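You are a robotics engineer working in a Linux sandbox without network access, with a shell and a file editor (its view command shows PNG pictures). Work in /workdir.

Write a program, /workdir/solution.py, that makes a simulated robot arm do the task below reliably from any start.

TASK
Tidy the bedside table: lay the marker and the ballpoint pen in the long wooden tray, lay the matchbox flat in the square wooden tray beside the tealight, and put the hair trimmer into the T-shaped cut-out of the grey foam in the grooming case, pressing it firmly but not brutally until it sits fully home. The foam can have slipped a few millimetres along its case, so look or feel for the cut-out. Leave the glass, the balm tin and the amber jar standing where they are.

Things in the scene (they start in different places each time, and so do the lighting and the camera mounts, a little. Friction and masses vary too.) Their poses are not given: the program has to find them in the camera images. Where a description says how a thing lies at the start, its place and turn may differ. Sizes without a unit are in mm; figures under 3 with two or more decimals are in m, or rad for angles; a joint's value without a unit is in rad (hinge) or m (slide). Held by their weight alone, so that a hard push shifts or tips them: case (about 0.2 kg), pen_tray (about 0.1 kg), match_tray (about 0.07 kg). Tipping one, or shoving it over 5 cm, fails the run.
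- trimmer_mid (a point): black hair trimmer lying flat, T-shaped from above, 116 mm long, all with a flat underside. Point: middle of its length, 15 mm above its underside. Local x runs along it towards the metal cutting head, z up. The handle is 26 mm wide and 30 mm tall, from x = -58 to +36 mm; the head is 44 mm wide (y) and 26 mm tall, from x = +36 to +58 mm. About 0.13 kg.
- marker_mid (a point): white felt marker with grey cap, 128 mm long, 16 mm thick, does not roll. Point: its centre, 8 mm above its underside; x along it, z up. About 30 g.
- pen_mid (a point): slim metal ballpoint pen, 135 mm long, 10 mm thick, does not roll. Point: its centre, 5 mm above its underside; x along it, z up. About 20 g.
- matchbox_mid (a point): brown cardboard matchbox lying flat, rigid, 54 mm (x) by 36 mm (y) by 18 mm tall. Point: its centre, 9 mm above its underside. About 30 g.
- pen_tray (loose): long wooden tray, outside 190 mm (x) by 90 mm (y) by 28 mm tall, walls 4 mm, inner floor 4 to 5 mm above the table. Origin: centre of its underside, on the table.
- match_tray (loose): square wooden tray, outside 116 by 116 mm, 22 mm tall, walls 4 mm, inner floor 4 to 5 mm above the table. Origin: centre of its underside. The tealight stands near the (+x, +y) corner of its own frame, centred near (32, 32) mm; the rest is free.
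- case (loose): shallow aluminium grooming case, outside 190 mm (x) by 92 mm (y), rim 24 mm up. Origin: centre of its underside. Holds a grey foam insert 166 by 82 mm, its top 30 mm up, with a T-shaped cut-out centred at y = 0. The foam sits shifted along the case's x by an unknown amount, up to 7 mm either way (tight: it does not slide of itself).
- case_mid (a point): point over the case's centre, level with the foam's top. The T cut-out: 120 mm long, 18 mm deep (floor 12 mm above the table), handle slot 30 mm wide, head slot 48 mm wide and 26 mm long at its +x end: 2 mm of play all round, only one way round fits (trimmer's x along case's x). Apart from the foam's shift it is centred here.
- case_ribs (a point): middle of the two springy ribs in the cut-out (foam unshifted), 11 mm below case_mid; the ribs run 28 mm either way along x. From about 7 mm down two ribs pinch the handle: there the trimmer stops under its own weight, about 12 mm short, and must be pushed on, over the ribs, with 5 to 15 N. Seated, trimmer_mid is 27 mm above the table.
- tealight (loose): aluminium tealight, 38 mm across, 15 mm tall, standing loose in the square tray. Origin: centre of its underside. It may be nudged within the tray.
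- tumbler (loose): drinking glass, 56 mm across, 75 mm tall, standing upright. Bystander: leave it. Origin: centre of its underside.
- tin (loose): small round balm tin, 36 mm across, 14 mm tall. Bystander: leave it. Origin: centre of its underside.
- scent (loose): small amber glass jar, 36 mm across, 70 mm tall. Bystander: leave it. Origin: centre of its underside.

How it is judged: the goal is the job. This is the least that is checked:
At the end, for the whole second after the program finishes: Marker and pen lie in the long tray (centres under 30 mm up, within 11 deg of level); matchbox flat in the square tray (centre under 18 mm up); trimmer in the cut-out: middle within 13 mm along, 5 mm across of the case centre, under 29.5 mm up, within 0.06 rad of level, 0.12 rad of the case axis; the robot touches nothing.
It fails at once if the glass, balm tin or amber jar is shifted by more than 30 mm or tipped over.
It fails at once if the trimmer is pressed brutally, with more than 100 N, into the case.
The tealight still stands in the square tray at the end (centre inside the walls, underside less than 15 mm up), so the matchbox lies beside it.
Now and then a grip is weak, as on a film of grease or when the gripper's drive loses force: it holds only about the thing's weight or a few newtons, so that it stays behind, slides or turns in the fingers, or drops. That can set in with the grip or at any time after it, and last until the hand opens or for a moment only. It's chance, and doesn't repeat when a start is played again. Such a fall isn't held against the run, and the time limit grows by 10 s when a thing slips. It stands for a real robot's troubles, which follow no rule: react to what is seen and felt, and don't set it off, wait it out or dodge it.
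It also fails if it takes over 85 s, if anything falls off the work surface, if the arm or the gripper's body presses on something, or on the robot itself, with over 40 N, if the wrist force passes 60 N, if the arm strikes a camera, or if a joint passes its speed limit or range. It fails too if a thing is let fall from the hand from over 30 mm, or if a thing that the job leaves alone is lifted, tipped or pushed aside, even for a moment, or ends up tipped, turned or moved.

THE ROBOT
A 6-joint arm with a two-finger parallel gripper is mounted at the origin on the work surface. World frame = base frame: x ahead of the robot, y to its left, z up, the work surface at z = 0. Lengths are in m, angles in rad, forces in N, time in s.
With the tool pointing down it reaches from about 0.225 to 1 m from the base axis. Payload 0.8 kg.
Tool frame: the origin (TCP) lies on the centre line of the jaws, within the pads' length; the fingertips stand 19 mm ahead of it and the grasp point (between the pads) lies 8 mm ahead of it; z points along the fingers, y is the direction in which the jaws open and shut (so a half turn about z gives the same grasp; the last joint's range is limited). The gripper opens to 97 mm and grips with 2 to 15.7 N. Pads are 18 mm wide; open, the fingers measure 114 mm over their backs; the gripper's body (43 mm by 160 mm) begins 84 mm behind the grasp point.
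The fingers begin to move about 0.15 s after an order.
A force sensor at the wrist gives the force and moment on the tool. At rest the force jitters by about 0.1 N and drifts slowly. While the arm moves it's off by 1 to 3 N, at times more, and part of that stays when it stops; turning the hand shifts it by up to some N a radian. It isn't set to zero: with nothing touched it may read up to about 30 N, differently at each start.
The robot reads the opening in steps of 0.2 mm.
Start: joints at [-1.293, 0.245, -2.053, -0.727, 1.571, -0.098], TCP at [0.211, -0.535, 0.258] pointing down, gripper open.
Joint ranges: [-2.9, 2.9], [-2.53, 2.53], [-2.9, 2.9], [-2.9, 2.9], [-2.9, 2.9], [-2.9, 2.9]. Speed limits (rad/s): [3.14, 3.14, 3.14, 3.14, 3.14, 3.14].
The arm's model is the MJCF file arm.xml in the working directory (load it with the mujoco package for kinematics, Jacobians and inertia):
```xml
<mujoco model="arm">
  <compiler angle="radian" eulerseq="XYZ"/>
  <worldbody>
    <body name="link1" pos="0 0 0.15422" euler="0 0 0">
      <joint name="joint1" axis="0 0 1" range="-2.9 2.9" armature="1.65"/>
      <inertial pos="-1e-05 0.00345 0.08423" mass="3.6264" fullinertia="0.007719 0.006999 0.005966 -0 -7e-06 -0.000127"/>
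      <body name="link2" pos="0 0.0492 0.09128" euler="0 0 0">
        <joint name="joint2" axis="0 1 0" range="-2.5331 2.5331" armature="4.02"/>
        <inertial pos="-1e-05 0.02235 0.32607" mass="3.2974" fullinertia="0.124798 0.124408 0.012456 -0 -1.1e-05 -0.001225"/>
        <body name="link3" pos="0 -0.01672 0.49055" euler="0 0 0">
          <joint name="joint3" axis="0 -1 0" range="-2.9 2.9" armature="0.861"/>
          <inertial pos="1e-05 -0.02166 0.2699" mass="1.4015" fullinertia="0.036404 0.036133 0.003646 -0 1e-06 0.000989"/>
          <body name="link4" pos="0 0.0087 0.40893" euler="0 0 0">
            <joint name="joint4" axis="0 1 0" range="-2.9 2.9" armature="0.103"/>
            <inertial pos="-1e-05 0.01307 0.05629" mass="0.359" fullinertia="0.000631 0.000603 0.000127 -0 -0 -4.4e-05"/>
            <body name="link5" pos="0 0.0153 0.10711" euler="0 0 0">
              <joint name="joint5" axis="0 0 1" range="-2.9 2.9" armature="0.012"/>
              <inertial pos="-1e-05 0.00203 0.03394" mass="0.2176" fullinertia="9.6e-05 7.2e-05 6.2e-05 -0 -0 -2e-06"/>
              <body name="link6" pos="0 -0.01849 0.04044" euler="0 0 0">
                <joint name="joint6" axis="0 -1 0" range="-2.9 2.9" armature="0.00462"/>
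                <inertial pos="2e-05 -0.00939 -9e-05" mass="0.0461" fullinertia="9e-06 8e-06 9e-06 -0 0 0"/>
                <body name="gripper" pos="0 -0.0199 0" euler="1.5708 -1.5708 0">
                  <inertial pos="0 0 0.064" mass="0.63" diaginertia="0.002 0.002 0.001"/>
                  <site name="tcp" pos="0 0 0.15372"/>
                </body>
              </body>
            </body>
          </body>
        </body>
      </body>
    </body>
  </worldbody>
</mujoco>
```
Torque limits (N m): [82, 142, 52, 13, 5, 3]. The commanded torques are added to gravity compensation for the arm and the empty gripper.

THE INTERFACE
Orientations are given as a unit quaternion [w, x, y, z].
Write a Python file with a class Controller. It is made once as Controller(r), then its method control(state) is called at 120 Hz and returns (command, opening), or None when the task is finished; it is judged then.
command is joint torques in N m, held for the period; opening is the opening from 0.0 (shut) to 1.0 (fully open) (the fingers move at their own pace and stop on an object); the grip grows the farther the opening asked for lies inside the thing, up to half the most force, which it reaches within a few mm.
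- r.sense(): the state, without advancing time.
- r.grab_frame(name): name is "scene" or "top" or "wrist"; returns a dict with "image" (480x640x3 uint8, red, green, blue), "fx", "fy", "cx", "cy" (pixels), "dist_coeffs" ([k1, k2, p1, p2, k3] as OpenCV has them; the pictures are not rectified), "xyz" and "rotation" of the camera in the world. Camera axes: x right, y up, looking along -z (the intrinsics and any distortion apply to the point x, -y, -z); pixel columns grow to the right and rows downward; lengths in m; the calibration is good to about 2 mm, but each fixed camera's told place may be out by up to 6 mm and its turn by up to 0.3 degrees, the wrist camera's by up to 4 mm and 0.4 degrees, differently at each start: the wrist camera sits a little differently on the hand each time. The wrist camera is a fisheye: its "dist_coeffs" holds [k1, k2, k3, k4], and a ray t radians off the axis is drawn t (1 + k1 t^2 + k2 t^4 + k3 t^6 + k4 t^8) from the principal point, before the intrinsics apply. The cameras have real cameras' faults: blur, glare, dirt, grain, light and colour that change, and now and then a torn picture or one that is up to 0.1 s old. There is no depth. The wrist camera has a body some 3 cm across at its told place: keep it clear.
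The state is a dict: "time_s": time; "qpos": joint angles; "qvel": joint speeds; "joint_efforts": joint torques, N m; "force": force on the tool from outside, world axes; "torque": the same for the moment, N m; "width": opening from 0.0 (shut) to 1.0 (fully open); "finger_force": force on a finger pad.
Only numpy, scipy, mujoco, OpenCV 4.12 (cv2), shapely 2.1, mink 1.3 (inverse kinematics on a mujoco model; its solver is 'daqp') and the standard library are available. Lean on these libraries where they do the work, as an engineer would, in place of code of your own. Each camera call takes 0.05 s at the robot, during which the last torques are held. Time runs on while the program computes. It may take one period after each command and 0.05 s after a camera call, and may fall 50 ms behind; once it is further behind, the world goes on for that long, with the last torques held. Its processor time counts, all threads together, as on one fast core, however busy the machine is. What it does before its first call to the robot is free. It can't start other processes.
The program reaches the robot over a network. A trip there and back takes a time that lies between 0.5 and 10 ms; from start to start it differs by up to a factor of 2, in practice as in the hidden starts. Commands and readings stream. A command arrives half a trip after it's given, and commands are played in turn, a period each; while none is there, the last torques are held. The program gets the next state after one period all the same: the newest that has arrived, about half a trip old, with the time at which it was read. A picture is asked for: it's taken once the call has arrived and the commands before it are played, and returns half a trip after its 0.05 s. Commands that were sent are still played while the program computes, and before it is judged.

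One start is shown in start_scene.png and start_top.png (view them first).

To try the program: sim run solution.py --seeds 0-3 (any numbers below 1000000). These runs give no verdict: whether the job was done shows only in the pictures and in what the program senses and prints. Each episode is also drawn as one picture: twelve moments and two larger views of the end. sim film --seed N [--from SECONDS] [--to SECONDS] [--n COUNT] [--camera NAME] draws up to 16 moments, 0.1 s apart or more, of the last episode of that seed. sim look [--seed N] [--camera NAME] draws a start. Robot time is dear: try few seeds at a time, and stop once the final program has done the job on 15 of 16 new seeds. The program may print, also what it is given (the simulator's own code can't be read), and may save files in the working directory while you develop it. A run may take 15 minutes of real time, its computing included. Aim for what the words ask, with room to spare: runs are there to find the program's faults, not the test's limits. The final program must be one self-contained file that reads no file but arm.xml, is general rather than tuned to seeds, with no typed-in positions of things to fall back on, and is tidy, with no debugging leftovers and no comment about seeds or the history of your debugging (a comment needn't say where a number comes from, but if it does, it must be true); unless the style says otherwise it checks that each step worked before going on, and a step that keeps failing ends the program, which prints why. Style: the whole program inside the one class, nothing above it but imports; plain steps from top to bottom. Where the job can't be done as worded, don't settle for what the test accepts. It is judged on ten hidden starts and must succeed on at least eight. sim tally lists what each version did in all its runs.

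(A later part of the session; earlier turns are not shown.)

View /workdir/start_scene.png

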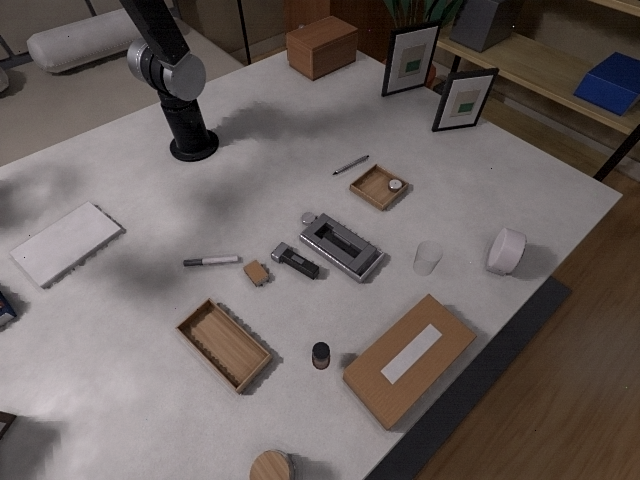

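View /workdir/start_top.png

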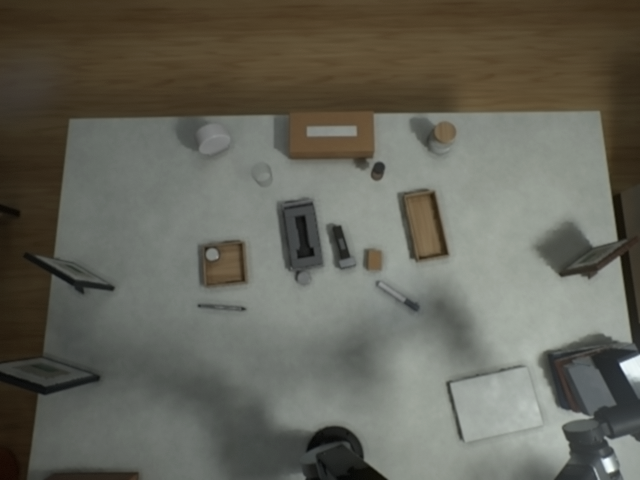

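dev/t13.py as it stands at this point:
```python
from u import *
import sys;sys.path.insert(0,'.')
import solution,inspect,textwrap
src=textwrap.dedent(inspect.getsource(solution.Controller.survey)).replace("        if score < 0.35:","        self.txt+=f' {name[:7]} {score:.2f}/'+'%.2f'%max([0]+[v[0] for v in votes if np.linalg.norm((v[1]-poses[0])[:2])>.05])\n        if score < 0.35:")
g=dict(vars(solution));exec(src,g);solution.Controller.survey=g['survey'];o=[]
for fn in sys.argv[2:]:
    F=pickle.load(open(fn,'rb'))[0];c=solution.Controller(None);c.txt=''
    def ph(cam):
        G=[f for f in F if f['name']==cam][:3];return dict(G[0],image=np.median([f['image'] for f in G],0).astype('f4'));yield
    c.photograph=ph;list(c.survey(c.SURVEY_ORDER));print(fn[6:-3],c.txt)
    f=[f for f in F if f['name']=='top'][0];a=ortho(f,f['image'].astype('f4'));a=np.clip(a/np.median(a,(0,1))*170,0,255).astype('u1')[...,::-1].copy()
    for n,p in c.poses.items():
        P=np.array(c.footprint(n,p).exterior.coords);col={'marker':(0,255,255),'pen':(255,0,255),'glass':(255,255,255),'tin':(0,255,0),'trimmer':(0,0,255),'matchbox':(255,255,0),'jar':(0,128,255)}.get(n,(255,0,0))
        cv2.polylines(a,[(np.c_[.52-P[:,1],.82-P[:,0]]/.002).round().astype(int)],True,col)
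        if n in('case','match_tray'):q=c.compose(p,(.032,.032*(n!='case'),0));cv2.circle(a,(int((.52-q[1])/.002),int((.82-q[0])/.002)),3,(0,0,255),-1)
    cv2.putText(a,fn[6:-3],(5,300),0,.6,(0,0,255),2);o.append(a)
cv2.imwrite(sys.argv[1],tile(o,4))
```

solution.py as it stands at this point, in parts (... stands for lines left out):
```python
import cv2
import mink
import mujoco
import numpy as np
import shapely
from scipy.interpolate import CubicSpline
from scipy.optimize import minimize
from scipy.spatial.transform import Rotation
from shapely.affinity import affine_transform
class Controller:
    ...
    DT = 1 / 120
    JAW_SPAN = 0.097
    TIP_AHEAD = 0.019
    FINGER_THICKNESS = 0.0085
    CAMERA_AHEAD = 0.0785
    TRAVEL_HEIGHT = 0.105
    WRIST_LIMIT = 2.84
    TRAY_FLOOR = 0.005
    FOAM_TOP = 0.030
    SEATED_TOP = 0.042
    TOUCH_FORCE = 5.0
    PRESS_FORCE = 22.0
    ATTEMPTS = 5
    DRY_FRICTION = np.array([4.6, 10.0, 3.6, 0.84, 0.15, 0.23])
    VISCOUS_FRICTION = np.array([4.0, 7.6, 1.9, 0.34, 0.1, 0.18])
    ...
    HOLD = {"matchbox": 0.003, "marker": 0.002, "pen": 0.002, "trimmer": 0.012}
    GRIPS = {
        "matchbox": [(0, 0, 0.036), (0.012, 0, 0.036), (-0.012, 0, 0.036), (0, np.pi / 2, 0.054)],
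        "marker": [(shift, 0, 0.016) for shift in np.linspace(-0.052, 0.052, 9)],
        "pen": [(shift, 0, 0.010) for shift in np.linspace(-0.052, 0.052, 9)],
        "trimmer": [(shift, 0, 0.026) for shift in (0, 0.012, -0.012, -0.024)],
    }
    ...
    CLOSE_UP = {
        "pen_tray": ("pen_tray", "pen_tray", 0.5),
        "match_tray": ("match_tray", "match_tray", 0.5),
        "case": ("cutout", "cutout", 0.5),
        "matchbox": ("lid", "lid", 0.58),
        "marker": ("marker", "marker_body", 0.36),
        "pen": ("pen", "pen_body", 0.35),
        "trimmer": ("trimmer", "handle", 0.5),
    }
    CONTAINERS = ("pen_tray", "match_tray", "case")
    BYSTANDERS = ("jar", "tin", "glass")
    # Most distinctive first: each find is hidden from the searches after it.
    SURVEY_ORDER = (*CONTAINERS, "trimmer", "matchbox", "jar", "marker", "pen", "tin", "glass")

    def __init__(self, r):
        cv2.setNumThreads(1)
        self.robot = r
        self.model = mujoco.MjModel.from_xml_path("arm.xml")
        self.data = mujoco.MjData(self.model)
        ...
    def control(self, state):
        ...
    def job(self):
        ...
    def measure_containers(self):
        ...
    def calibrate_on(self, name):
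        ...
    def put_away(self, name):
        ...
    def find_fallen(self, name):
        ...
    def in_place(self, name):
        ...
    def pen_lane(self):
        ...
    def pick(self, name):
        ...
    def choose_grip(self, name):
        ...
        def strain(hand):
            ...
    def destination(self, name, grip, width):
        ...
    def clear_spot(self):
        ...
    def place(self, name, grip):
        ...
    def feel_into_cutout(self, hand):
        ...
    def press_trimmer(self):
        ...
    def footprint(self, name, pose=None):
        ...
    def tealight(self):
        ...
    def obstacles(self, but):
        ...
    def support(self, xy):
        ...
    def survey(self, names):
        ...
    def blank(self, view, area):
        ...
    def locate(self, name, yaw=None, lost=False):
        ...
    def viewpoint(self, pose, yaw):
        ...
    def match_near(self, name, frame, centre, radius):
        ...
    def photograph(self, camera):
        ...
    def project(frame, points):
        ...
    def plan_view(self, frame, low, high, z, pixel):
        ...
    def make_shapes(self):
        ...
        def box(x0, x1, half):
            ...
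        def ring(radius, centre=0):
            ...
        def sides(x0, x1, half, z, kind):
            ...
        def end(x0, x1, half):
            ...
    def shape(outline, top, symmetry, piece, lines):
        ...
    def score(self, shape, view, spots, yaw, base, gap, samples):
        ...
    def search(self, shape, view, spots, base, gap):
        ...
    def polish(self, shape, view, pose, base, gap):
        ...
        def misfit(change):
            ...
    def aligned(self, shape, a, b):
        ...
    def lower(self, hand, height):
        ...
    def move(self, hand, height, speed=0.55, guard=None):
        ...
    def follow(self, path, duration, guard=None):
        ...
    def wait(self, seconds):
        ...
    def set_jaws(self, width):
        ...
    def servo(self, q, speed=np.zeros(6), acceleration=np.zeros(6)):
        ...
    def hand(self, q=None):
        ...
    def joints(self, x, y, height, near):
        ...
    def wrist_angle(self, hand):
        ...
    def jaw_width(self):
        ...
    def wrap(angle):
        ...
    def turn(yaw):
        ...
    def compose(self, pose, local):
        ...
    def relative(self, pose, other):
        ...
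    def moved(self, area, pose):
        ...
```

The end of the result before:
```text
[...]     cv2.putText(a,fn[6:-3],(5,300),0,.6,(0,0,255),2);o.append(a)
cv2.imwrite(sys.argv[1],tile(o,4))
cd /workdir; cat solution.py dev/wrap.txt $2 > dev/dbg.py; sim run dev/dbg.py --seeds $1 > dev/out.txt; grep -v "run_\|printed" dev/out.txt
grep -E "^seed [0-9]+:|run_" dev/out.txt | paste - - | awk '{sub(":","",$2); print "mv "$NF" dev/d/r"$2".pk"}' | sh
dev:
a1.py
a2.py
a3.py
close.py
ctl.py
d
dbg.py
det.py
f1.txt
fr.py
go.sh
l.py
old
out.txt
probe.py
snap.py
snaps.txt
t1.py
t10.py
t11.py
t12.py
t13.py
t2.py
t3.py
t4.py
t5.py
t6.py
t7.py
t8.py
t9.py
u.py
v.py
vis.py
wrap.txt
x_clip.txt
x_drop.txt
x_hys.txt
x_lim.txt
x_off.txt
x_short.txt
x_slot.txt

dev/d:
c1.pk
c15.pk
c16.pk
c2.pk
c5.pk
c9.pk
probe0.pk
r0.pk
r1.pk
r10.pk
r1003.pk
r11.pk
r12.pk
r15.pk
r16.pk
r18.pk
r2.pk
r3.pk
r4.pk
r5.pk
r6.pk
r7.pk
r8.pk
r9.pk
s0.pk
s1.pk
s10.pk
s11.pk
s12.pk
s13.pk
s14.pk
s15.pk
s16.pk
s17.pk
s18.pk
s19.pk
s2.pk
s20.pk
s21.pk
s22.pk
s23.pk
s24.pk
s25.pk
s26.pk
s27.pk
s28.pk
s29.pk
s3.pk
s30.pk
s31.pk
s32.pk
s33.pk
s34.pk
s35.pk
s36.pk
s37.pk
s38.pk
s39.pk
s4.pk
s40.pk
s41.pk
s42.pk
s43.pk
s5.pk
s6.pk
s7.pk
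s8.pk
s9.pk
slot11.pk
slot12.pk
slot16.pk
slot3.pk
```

```bash
cd /workdir && sed -n 290,420p solution.py
```

```text
            if name.endswith("tray"):
                found += [(area, self.TRAY_FLOOR), (area - area.buffer(-0.004), top)]
            elif name in self.BYSTANDERS:
                found += [(area.buffer(0.004), 0.05), (area.buffer(-0.002), 0.1)]
            else:
                found.append((area, top + (0 if name == "case" else self.support(self.poses[name][:2]))))
        return found

    def support(self, xy):
        """Height of the surface that a thing at this place lies on."""
        for name, height in zip(self.CONTAINERS, (self.TRAY_FLOOR, self.TRAY_FLOOR, self.FOAM_TOP - 0.004)):
            if shapely.contains_xy(self.footprint(name), *xy):
                return height
        return 0.0

    # ------------------------------------------------------------------ looking

    def survey(self, names):
        """Find things in both fixed cameras; a match counts double where the two agree."""
        views = []
        for camera in ("top", "scene"):
            frame = yield from self.photograph(camera)
            views.append(self.plan_view(frame, (0.15, -0.58), (0.86, 0.58), 0.02, 0.002))
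        xy = views[0]["xy"]
        within = (abs(xy[..., 0] - 0.5) < 0.27) & (abs(xy[..., 1]) < 0.5)
        for view in views:
            tone = view["tone"]
            detail = cv2.dilate(abs(tone - cv2.blur(tone, (21, 21))).sum(axis=2), np.ones((5, 5)))
            view["busy"] = within & ((detail > 0.08) | (tone[..., 1] > np.median(tone[..., 1]) + 0.2))
            for name in self.poses.keys() - set(names):
                self.blank(view, self.footprint(name))
        for name in sorted(names, key=self.SURVEY_ORDER.index):
            shape = self.shapes[name]
            step, gap = (3, 0.006) if name in self.CONTAINERS else (2, 0.004)
            candidates = [(view["busy"] & np.isfinite(view["tone"][..., 0]))[::step, ::step] for view in views]
            top, scene = [self.search(shape, view, xy[::step, ::step][mask], 0.0, gap)
                          for view, mask in zip(views, candidates)]
            votes = [(score, pose, pose) for score, pose in top + scene]
            votes += [(s + t, a, b) for s, a in top for t, b in scene
                      if np.linalg.norm((a - b)[:2]) < 0.035 and self.aligned(shape, a, b)]
            score, *poses = max(votes, key=lambda vote: vote[0])
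            if score < 0.35:
                if name in self.BYSTANDERS:
                    continue
                raise RuntimeError(f"the fixed cameras do not show the {name}")
            self.poses[name] = poses[0]
            for view, pose in zip(views, poses):
                self.blank(view, self.footprint(name, pose))

    def blank(self, view, area):
        """Hide an area that is accounted for from later searches."""
        inside = shapely.contains_xy(area.buffer(0.004), view["xy"][..., 0], view["xy"][..., 1])
        view["tone"][inside] = np.nan

    def locate(self, name, yaw=None, lost=False):
        """Measure a thing's pose with the wrist camera straight above it, searching wider if need be."""
        for _ in range(4):
            expected, empty = self.poses[name], self.held_width is None
            if empty:
                self.opening = 0.5
            yield from self.move(self.viewpoint(expected, yaw), self.TRAVEL_HEIGHT - 0.01 * empty)
            frame = yield from self.photograph("wrist")
            pose = None if lost else self.match_near(name, frame, expected[:2], 0.035)
            if pose is None:
                pose = self.match_near(name, frame, expected[:2], 0.13)
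            lost = False
            if pose is not None:
                self.poses[name] = pose
                if np.linalg.norm((pose - expected)[:2]) < 0.03:
                    return
            elif empty:
                yield from self.move(self.hand()[[0, 1, 3]], self.home[2])
                yield from self.move(self.home[[0, 1, 3]], self.home[2])
                yield from self.survey((name, *self.BYSTANDERS))
        raise RuntimeError(f"the wrist camera does not show the {name}")

    def viewpoint(self, pose, yaw):
        """A pose of the hand that puts the camera above a thing, by default in line with it."""
        bearing = np.arctan2(pose[1], pose[0])
        if np.linalg.norm(pose[:2]) < 0.33:
            yaw = bearing + np.pi / 2
        elif yaw is None:
            yaw = bearing + self.wrap(2 * (pose[2] - bearing)) / 2
        return self.compose((pose[0], pose[1], yaw), (-self.CAMERA_AHEAD, 0, 0))

    def match_near(self, name, frame, centre, radius):
        """The thing's pose in a wrist picture, or None if nothing within the radius looks like it."""
        whole, detail, least = self.CLOSE_UP[name]
        base = 0.0 if name in self.CONTAINERS else self.support(centre)
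        if name == "trimmer" and base > self.TRAY_FLOOR:  # the handle's sides merge with the dark cut-out
            detail = "button"
        whole, detail = self.shapes[whole], self.shapes[detail]
        view = self.plan_view(frame, centre - radius - 0.12, centre + radius + 0.12, base + whole["top"], 0.001)
        spots = view["xy"][::3, ::3].reshape(-1, 2)
        spots = spots[np.linalg.norm(spots - centre, axis=1) < radius]
        if name in self.GRIPS:
            others = shapely.union_all([self.footprint(other) for other in self.GRIPS if other != name])
            spots = spots[~shapely.contains_xy(others.buffer(0.004), *spots.T)]
        if name == "matchbox":  # the trays' corners look too much like its own
            rims = [self.footprint(tray).buffer(-0.002).exterior for tray in ("match_tray", "pen_tray")]
            self.blank(view, shapely.union_all([*rims, self.tealight().buffer(-0.002)]))
        matches = []
        for score, pose in self.search(whole, view, spots, base, 0.003):
            fine_score, pose = self.polish(detail, view, pose, base, 0.0015)
            matches.append(((score + fine_score) / 2, pose))
        score, pose = max(matches, key=lambda match: match[0])
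        return pose if score > least else None

    def photograph(self, camera):
        """The median of three pictures taken at rest, which drops grain and torn pictures."""
        yield from self.wait(0.15)
        frames = []
        for _ in range(3):
            yield np.zeros(6), self.opening  # joint friction holds the arm while no commands flow
            frames.append(self.robot.grab_frame(camera))
        a, b, c = (frame["image"] for frame in frames)
        median = np.maximum(np.minimum(a, b), np.minimum(np.maximum(a, b), c))
        frame = dict(frames[-1], image=median.astype(np.float32))
        if camera == "wrist":
            frame["xyz"] = frame["xyz"] - np.r_[self.turn(self.hand()[3]) @ self.camera_error, 0]
        return frame

    @staticmethod
    def project(frame, points):
        """Pixel coordinates of world points."""
        rotation = Rotation.from_quat(np.roll(frame["rotation"], -1)).as_matrix()
        rays = (points - frame["xyz"]) @ rotation * [1, -1, -1]
        k = frame["dist_coeffs"]
        radius = np.hypot(rays[..., 0], rays[..., 1]) + 1e-12
        if len(k) == 4:
            angle = np.arctan2(radius, rays[..., 2])
```

```bash
cd /workdir && cp solution.py dev/old/pre_vote.py && sed -i 's/"matchbox", "jar", "marker", "pen", "tin", "glass")/"matchbox", "marker", "pen", "jar", "tin", "glass")/; s/votes += \[(s + t, a, b)/votes += [(s + t - 0.2, a, b)/' solution.py && sed -i 's/a match counts double where the two agree/a match counts for more where the two agree/' solution.py && (OMP_NUM_THREADS=1 python dev/t13.py m.png dev/d/s{20..43}.pk > /tmp/a.txt & OMP_NUM_THREADS=1 python dev/t13.py m_top.png dev/d/r1003.pk dev/d/s{0..19}.pk > /tmp/b.txt; wait; cat /tmp/b.txt /tmp/a.txt | cut -d' ' -f1,9-)
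```

```text
r1003 trimmer 1.13/0.63 matchbo 1.08/0.00 marker 1.16/0.45 pen 1.13/0.69 jar 1.44/0.58 tin 0.72/0.25 glass 0.47/0.30
s0 trimmer 1.08/0.41 matchbo 1.12/0.50 marker 1.09/0.44 pen 0.92/0.39 jar 0.60/0.41 tin 0.46/0.28 glass 0.60/0.45
s1 trimmer 0.94/0.64 matchbo 1.29/0.00 marker 0.88/0.62 pen 1.16/0.53 jar 1.35/0.59 tin 0.70/0.34 glass 0.32/0.27
s2 trimmer 1.13/0.61 matchbo 1.25/0.58 marker 1.05/0.47 pen 1.09/0.66 jar 1.44/0.59 tin 0.38/0.24 glass 0.47/0.45
s3 trimmer 1.07/0.44 matchbo 1.13/0.52 marker 1.01/0.41 pen 1.08/0.42 jar 1.44/0.43 tin 0.40/0.20 glass 0.53/0.21
s4 trimmer 1.09/0.63 matchbo 1.11/0.00 marker 1.18/0.62 pen 1.03/0.64 jar 1.40/0.58 tin 0.37/0.23 glass 0.49/0.27
s5 trimmer 1.21/0.45 matchbo 1.10/0.00 marker 0.96/0.56 pen 1.12/0.41 jar 1.49/0.49 tin 0.55/0.19 glass 0.46/0.38
s6 trimmer 1.20/0.41 matchbo 1.32/0.00 marker 1.10/0.60 pen 1.02/0.42 jar 1.48/0.53 tin 0.68/0.28 glass 0.47/0.39
s7 trimmer 1.16/0.63 matchbo 1.14/0.00 marker 0.99/0.43 pen 1.06/0.59 jar 1.51/0.61 tin 0.26/0.24 glass 0.46/0.21
s8 trimmer 1.23/0.65 matchbo 1.21/0.48 marker 1.05/0.46 pen 1.21/0.44 jar 1.45/0.54 tin 0.70/0.47 glass 0.48/0.43
s9 trimmer 1.12/0.44 matchbo 1.05/0.00 marker 0.99/0.45 pen 0.96/0.49 jar 1.46/0.59 tin 0.28/0.17 glass 0.42/0.39
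s10 trimmer 1.05/0.40 matchbo 1.24/0.00 marker 1.02/0.41 pen 1.12/0.55 jar 1.44/0.58 tin 0.49/0.17 glass 0.45/0.41
s11 trimmer 0.97/0.33 matchbo 1.12/0.56 marker 0.95/0.45 pen 1.03/0.35 jar 1.39/0.62 tin 0.67/0.29 glass 0.36/0.28
s12 trimmer 0.95/0.43 matchbo 1.17/0.00 marker 1.11/0.48 pen 1.14/0.67 jar 1.38/0.56 tin 0.45/0.29 glass 0.32/0.30
s13 trimmer 1.04/0.66 matchbo 1.04/0.00 marker 1.10/0.44 pen 0.75/0.51 jar 1.44/0.53 tin 0.37/0.16 glass 0.49/0.39
s14 trimmer 1.19/0.45 matchbo 1.10/0.00 marker 0.85/0.44 pen 1.08/0.43 jar 1.47/0.59 tin 0.31/0.20 glass 0.53/0.36
s15 trimmer 1.01/0.64 matchbo 1.29/0.00 marker 0.94/0.52 pen 1.15/0.45 jar 1.46/0.63 tin 0.75/0.18 glass 0.46/0.34
s16 trimmer 1.08/0.55 matchbo 1.22/0.00 marker 1.04/0.48 pen 1.03/0.35 jar 1.39/0.51 tin 0.55/0.28 glass 0.34/0.25
s17 trimmer 1.03/0.47 matchbo 1.12/0.00 marker 0.82/0.64 pen 1.15/0.61 jar 1.46/0.53 tin 0.67/0.25 glass 0.47/0.39
s18 trimmer 1.14/0.37 matchbo 1.18/0.00 marker 0.96/0.63 pen 1.07/0.53 jar 1.41/0.58 tin 0.59/0.31 glass 0.62/0.38
s19 trimmer 1.29/0.75 matchbo 1.19/0.00 marker 1.23/0.43 pen 1.15/0.41 jar 1.45/0.61 tin 0.68/0.24 glass 0.52/0.22
s20 trimmer 1.15/0.45 matchbo 1.12/0.50 marker 1.12/0.47 pen 1.09/0.63 jar 1.44/0.61 tin 0.70/0.23 glass 0.46/0.40
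s21 trimmer 1.06/0.68 matchbo 1.12/0.00 marker 0.98/0.42 pen 1.19/0.50 jar 1.39/0.67 tin 0.75/0.20 glass 0.57/0.21
s22 trimmer 1.17/0.46 matchbo 0.95/0.00 marker 1.04/0.40 pen 1.14/0.59 jar 1.33/0.62 tin 0.61/0.26 glass 0.50/0.47
s23 trimmer 0.69/0.58 matchbo 1.09/0.60 marker 1.14/0.46 pen 1.09/0.48 jar 1.21/0.72 tin 0.44/0.42 glass 0.37/0.27
s24 trimmer 1.02/0.45 matchbo 1.08/0.00 marker 1.18/0.67 pen 1.10/0.62 jar 1.51/0.64 tin 0.40/0.24 glass 0.69/0.33
s25 trimmer 1.10/0.61 matchbo 1.04/0.00 marker 1.09/0.59 pen 0.95/0.52 jar 1.41/0.45 tin 0.25/0.23 glass 0.38/0.26
s26 trimmer 1.14/0.66 matchbo 1.28/0.52 marker 1.01/0.47 pen 1.19/0.51 jar 1.46/0.52 tin 0.45/0.38 glass 0.49/0.38
s27 trimmer 1.24/0.40 matchbo 1.19/0.00 marker 0.89/0.41 pen 1.15/0.62 jar 1.44/0.53 tin 0.66/0.23 glass 0.45/0.22
s28 trimmer 1.25/0.66 matchbo 1.15/0.12 marker 1.11/0.45 pen 1.05/0.00 jar 1.49/0.48 tin 0.48/0.22 glass 0.45/0.25
s29 trimmer 1.02/0.62 matchbo 1.15/0.00 marker 1.06/0.41 pen 1.20/0.65 jar 1.37/0.47 tin 0.37/0.24 glass 0.51/0.30
s30 trimmer 1.09/0.41 matchbo 1.09/0.00 marker 1.07/0.52 pen 1.17/0.42 jar 1.46/0.48 tin 0.61/0.21 glass 0.44/0.42
s31 trimmer 1.22/0.43 matchbo 1.11/0.50 marker 1.08/0.42 pen 1.03/0.61 jar 1.46/0.53 tin 0.61/0.20 glass 0.43/0.43
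s32 trimmer 1.10/0.36 matchbo 1.29/0.00 marker 0.45/0.38 pen 0.93/0.49 jar 1.35/0.65 tin 0.64/0.24 glass 0.47/0.19
s33 trimmer 1.30/0.44 matchbo 1.21/0.00 marker 1.21/0.70 pen 1.31/0.00 jar 1.43/0.66 tin 0.50/0.24 glass 0.45/0.30
s34 trimmer 1.16/0.70 matchbo 1.14/0.51 marker 1.19/0.48 pen 1.08/0.64 jar 1.39/0.51 tin 0.67/0.24 glass 0.47/0.26
s35 trimmer 1.23/0.70 matchbo 1.26/0.00 marker 1.03/0.45 pen 1.14/0.58 jar 1.46/0.52 tin 0.65/0.16 glass 0.47/0.40
s36 trimmer 1.01/0.75 matchbo 1.13/0.00 marker 1.15/0.44 pen 1.08/0.69 jar 1.29/0.60 tin 0.46/0.15 glass 0.45/0.26
s37 trimmer 1.06/0.46 matchbo 1.29/0.00 marker 1.01/0.57 pen 0.91/0.66 jar 1.19/0.62 tin 0.29/0.23 glass 0.46/0.25
s38 trimmer 1.02/0.40 matchbo 1.05/0.43 marker 0.76/0.42 pen 0.95/0.38 jar 0.39/0.38 tin 0.22/0.21 glass 0.45/0.38
s39 trimmer 1.04/0.48 matchbo 1.14/0.35 marker 0.71/0.40 pen 1.16/0.41 jar 1.26/0.61 tin 0.20/0.20 glass 0.46/0.39
s40 trimmer 1.13/0.55 matchbo 1.20/0.00 marker 1.01/0.40 pen 1.11/0.42 jar 1.32/0.58 tin 0.47/0.27 glass 0.46/0.26
s41 trimmer 1.03/0.36 matchbo 1.20/0.00 marker 1.12/0.36 pen 0.96/0.45 jar 1.38/0.62 tin 0.61/0.21 glass 0.45/0.25
s42 trimmer 1.00/0.36 matchbo 1.04/0.00 marker 0.90/0.62 pen 1.07/0.69 jar 1.44/0.33 tin 0.24/0.19 glass 0.40/0.25
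s43 trimmer 1.12/0.70 matchbo 1.17/0.49 marker 0.99/0.45 pen 1.11/0.43 jar 1.47/0.59 tin 0.46/0.24 glass 0.43/0.37
```

View /workdir/m.png

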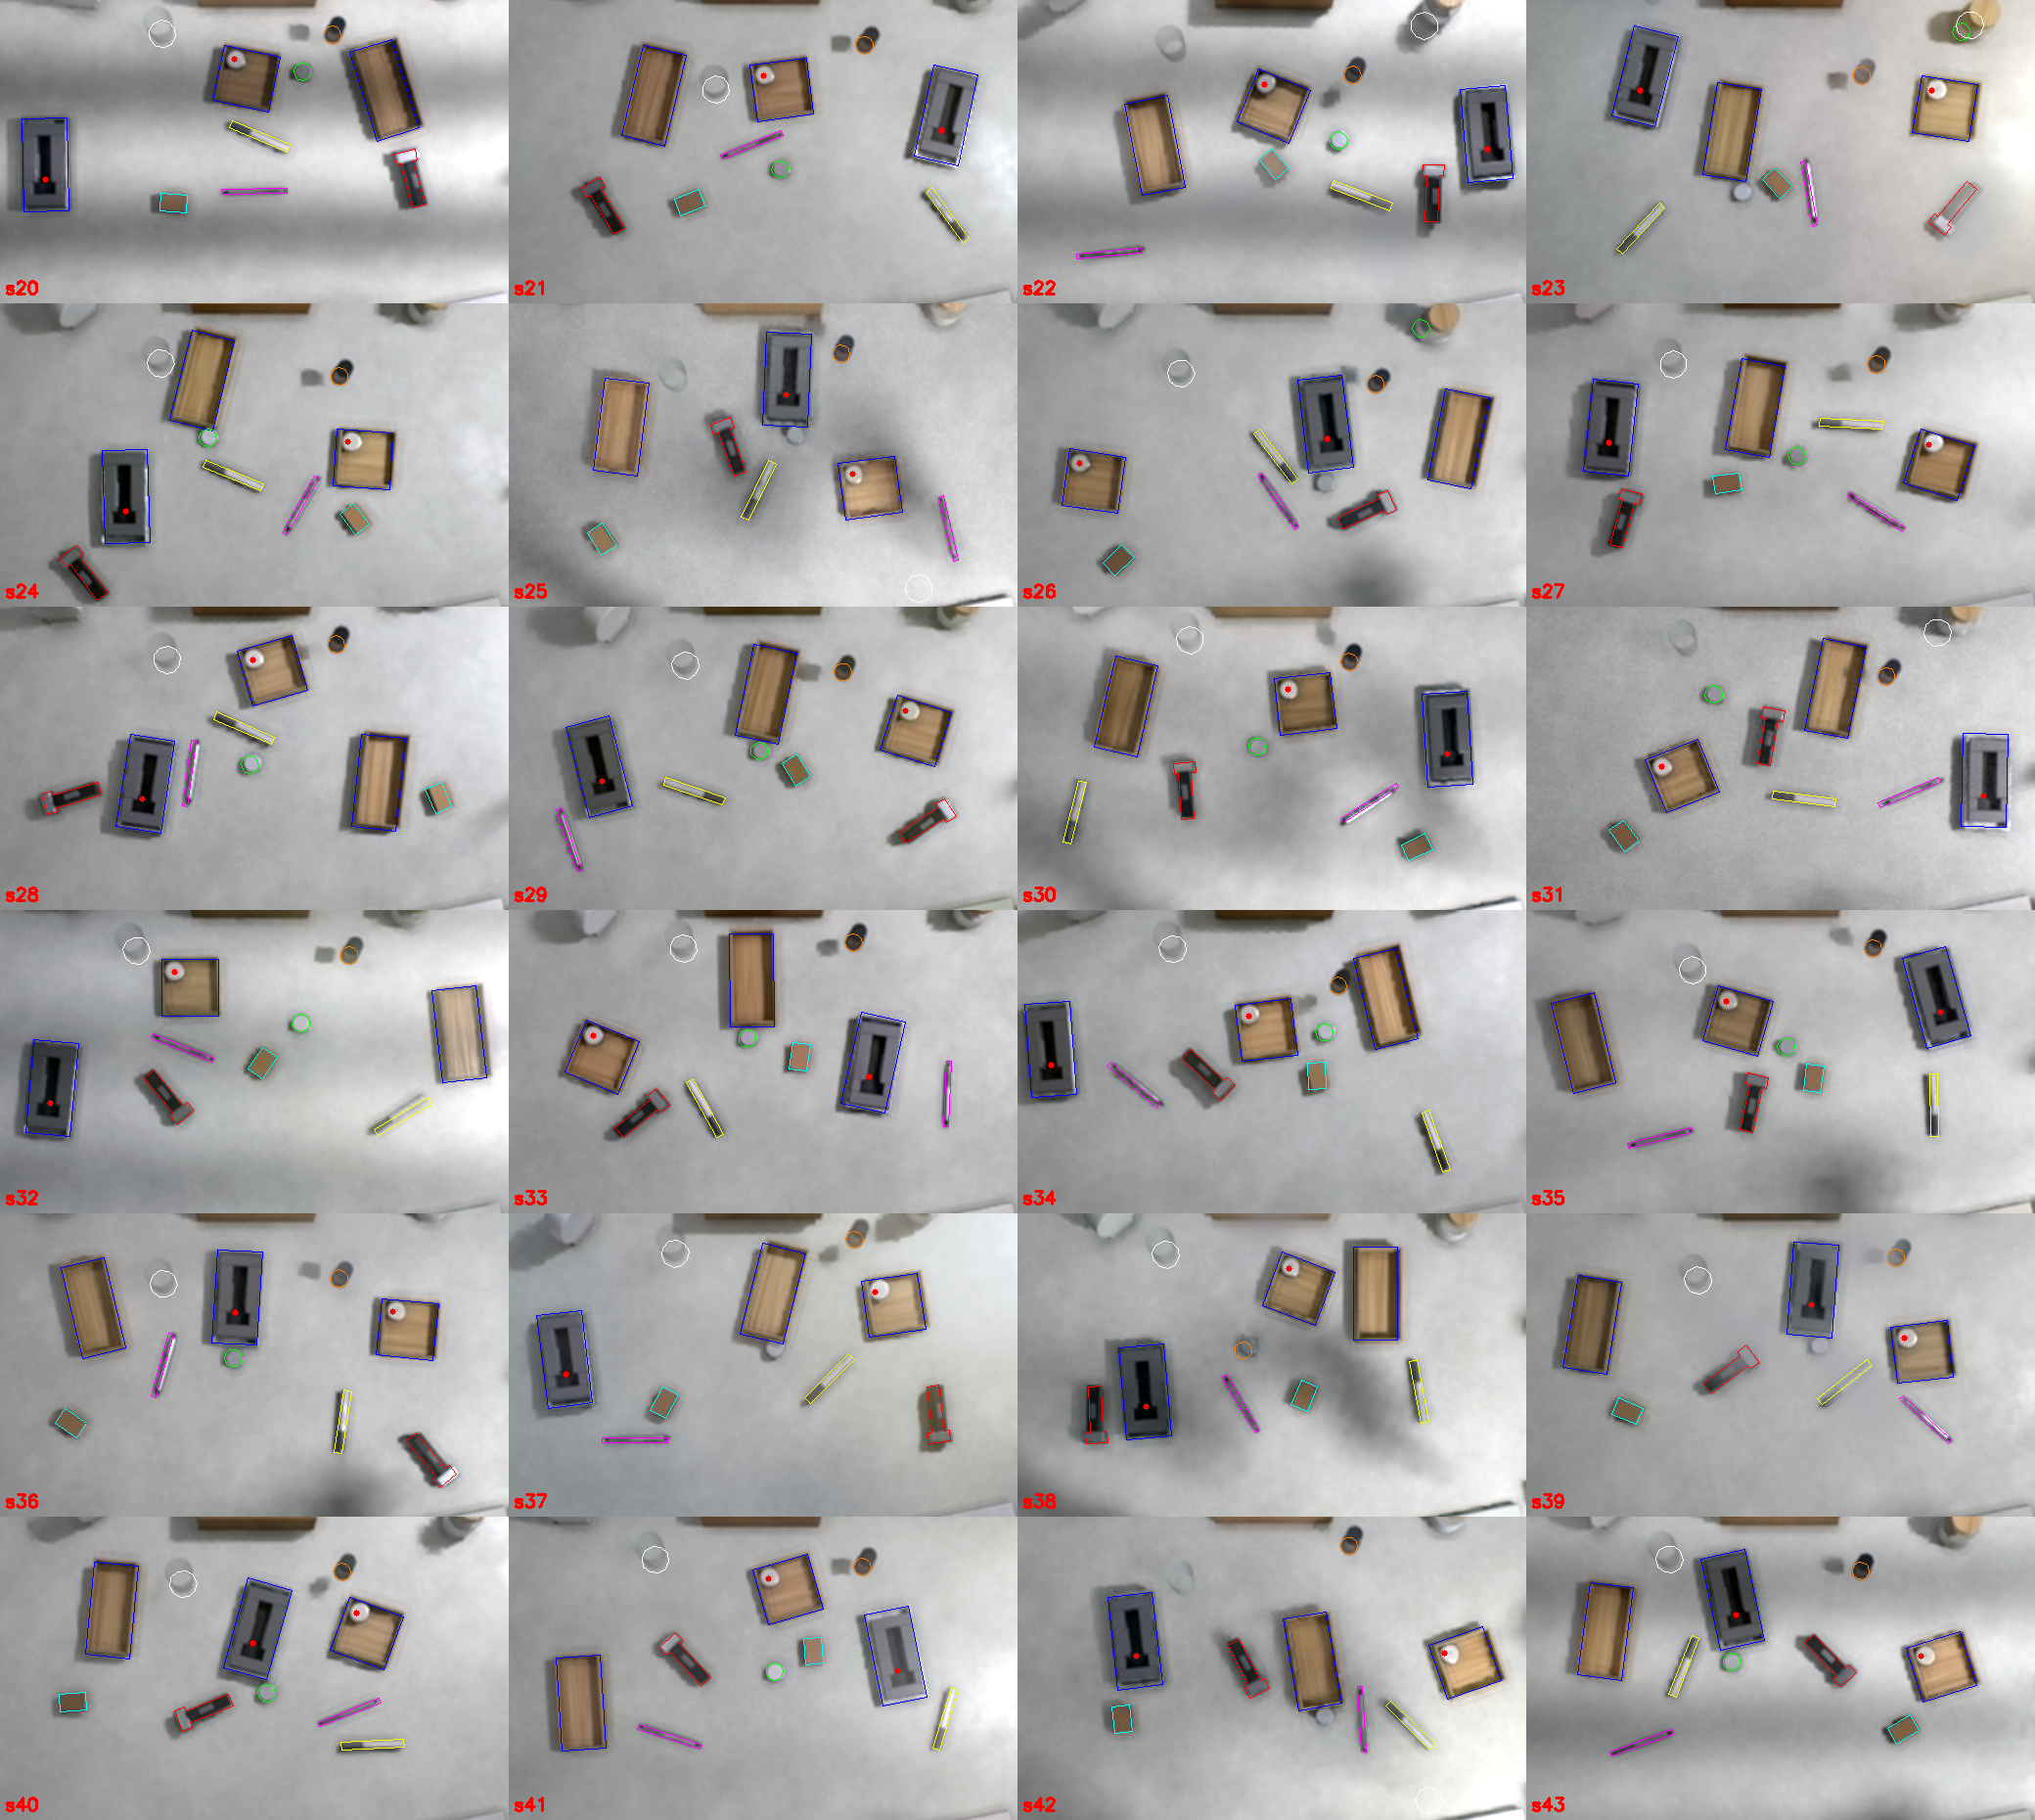

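```bash
cd /workdir && for s in 23 38 1003; do sim run solution.py --seeds $s; done; ls -t pics | head
```

```text
seed 23: ran (47.16 s, 2.3 s of it while the program computed)
  peaks (forces smoothed over 0.04 s; joint_speed as a share of its limit): {'wrist_N': 20.93, 'joint_speed': 0.75}
  printed:
    matchbox put away at 17.0 s
    marker put away at 25.4 s
    pen put away at 32.7 s
    the trimmer's top is at 42.0 mm (seated: 42 mm)
    trimmer put away at 45.9 s
seed 23 drawn, picture: /workdir/pics/film_93_23.png
1 run
seed 38: ran (46.49 s, 2.72 s of it while the program computed)
  peaks (forces smoothed over 0.04 s; joint_speed as a share of its limit): {'wrist_N': 19.0, 'joint_speed': 0.75}
  printed:
    matchbox put away at 16.5 s
    marker put away at 24.1 s
    pen put away at 31.8 s
    the trimmer's top is at 42.0 mm (seated: 42 mm)
    trimmer put away at 45.2 s
seed 38 drawn, picture: /workdir/pics/film_94_38.png
1 run
seed 1003: ran (46.48 s, 3.08 s of it while the program computed)
  peaks (forces smoothed over 0.04 s; joint_speed as a share of its limit): {'wrist_N': 19.82, 'joint_speed': 0.74}
  printed:
    matchbox put away at 16.7 s
    marker put away at 25.1 s
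    pen put away at 33.2 s
    the trimmer's top is at 42.0 mm (seated: 42 mm)
    trimmer put away at 45.2 s
seed 1003 drawn, picture: /workdir/pics/film_95_1003.png
1 run
film_95_1003.png
film_94_38.png
film_93_23.png
film_68_1003.png
part_0_1003.png
film_67_1007.png
film_67_1006.png
film_67_1005.png
film_67_1004.png
film_67_1003.png
```

View /workdir/pics/film_94_38.png

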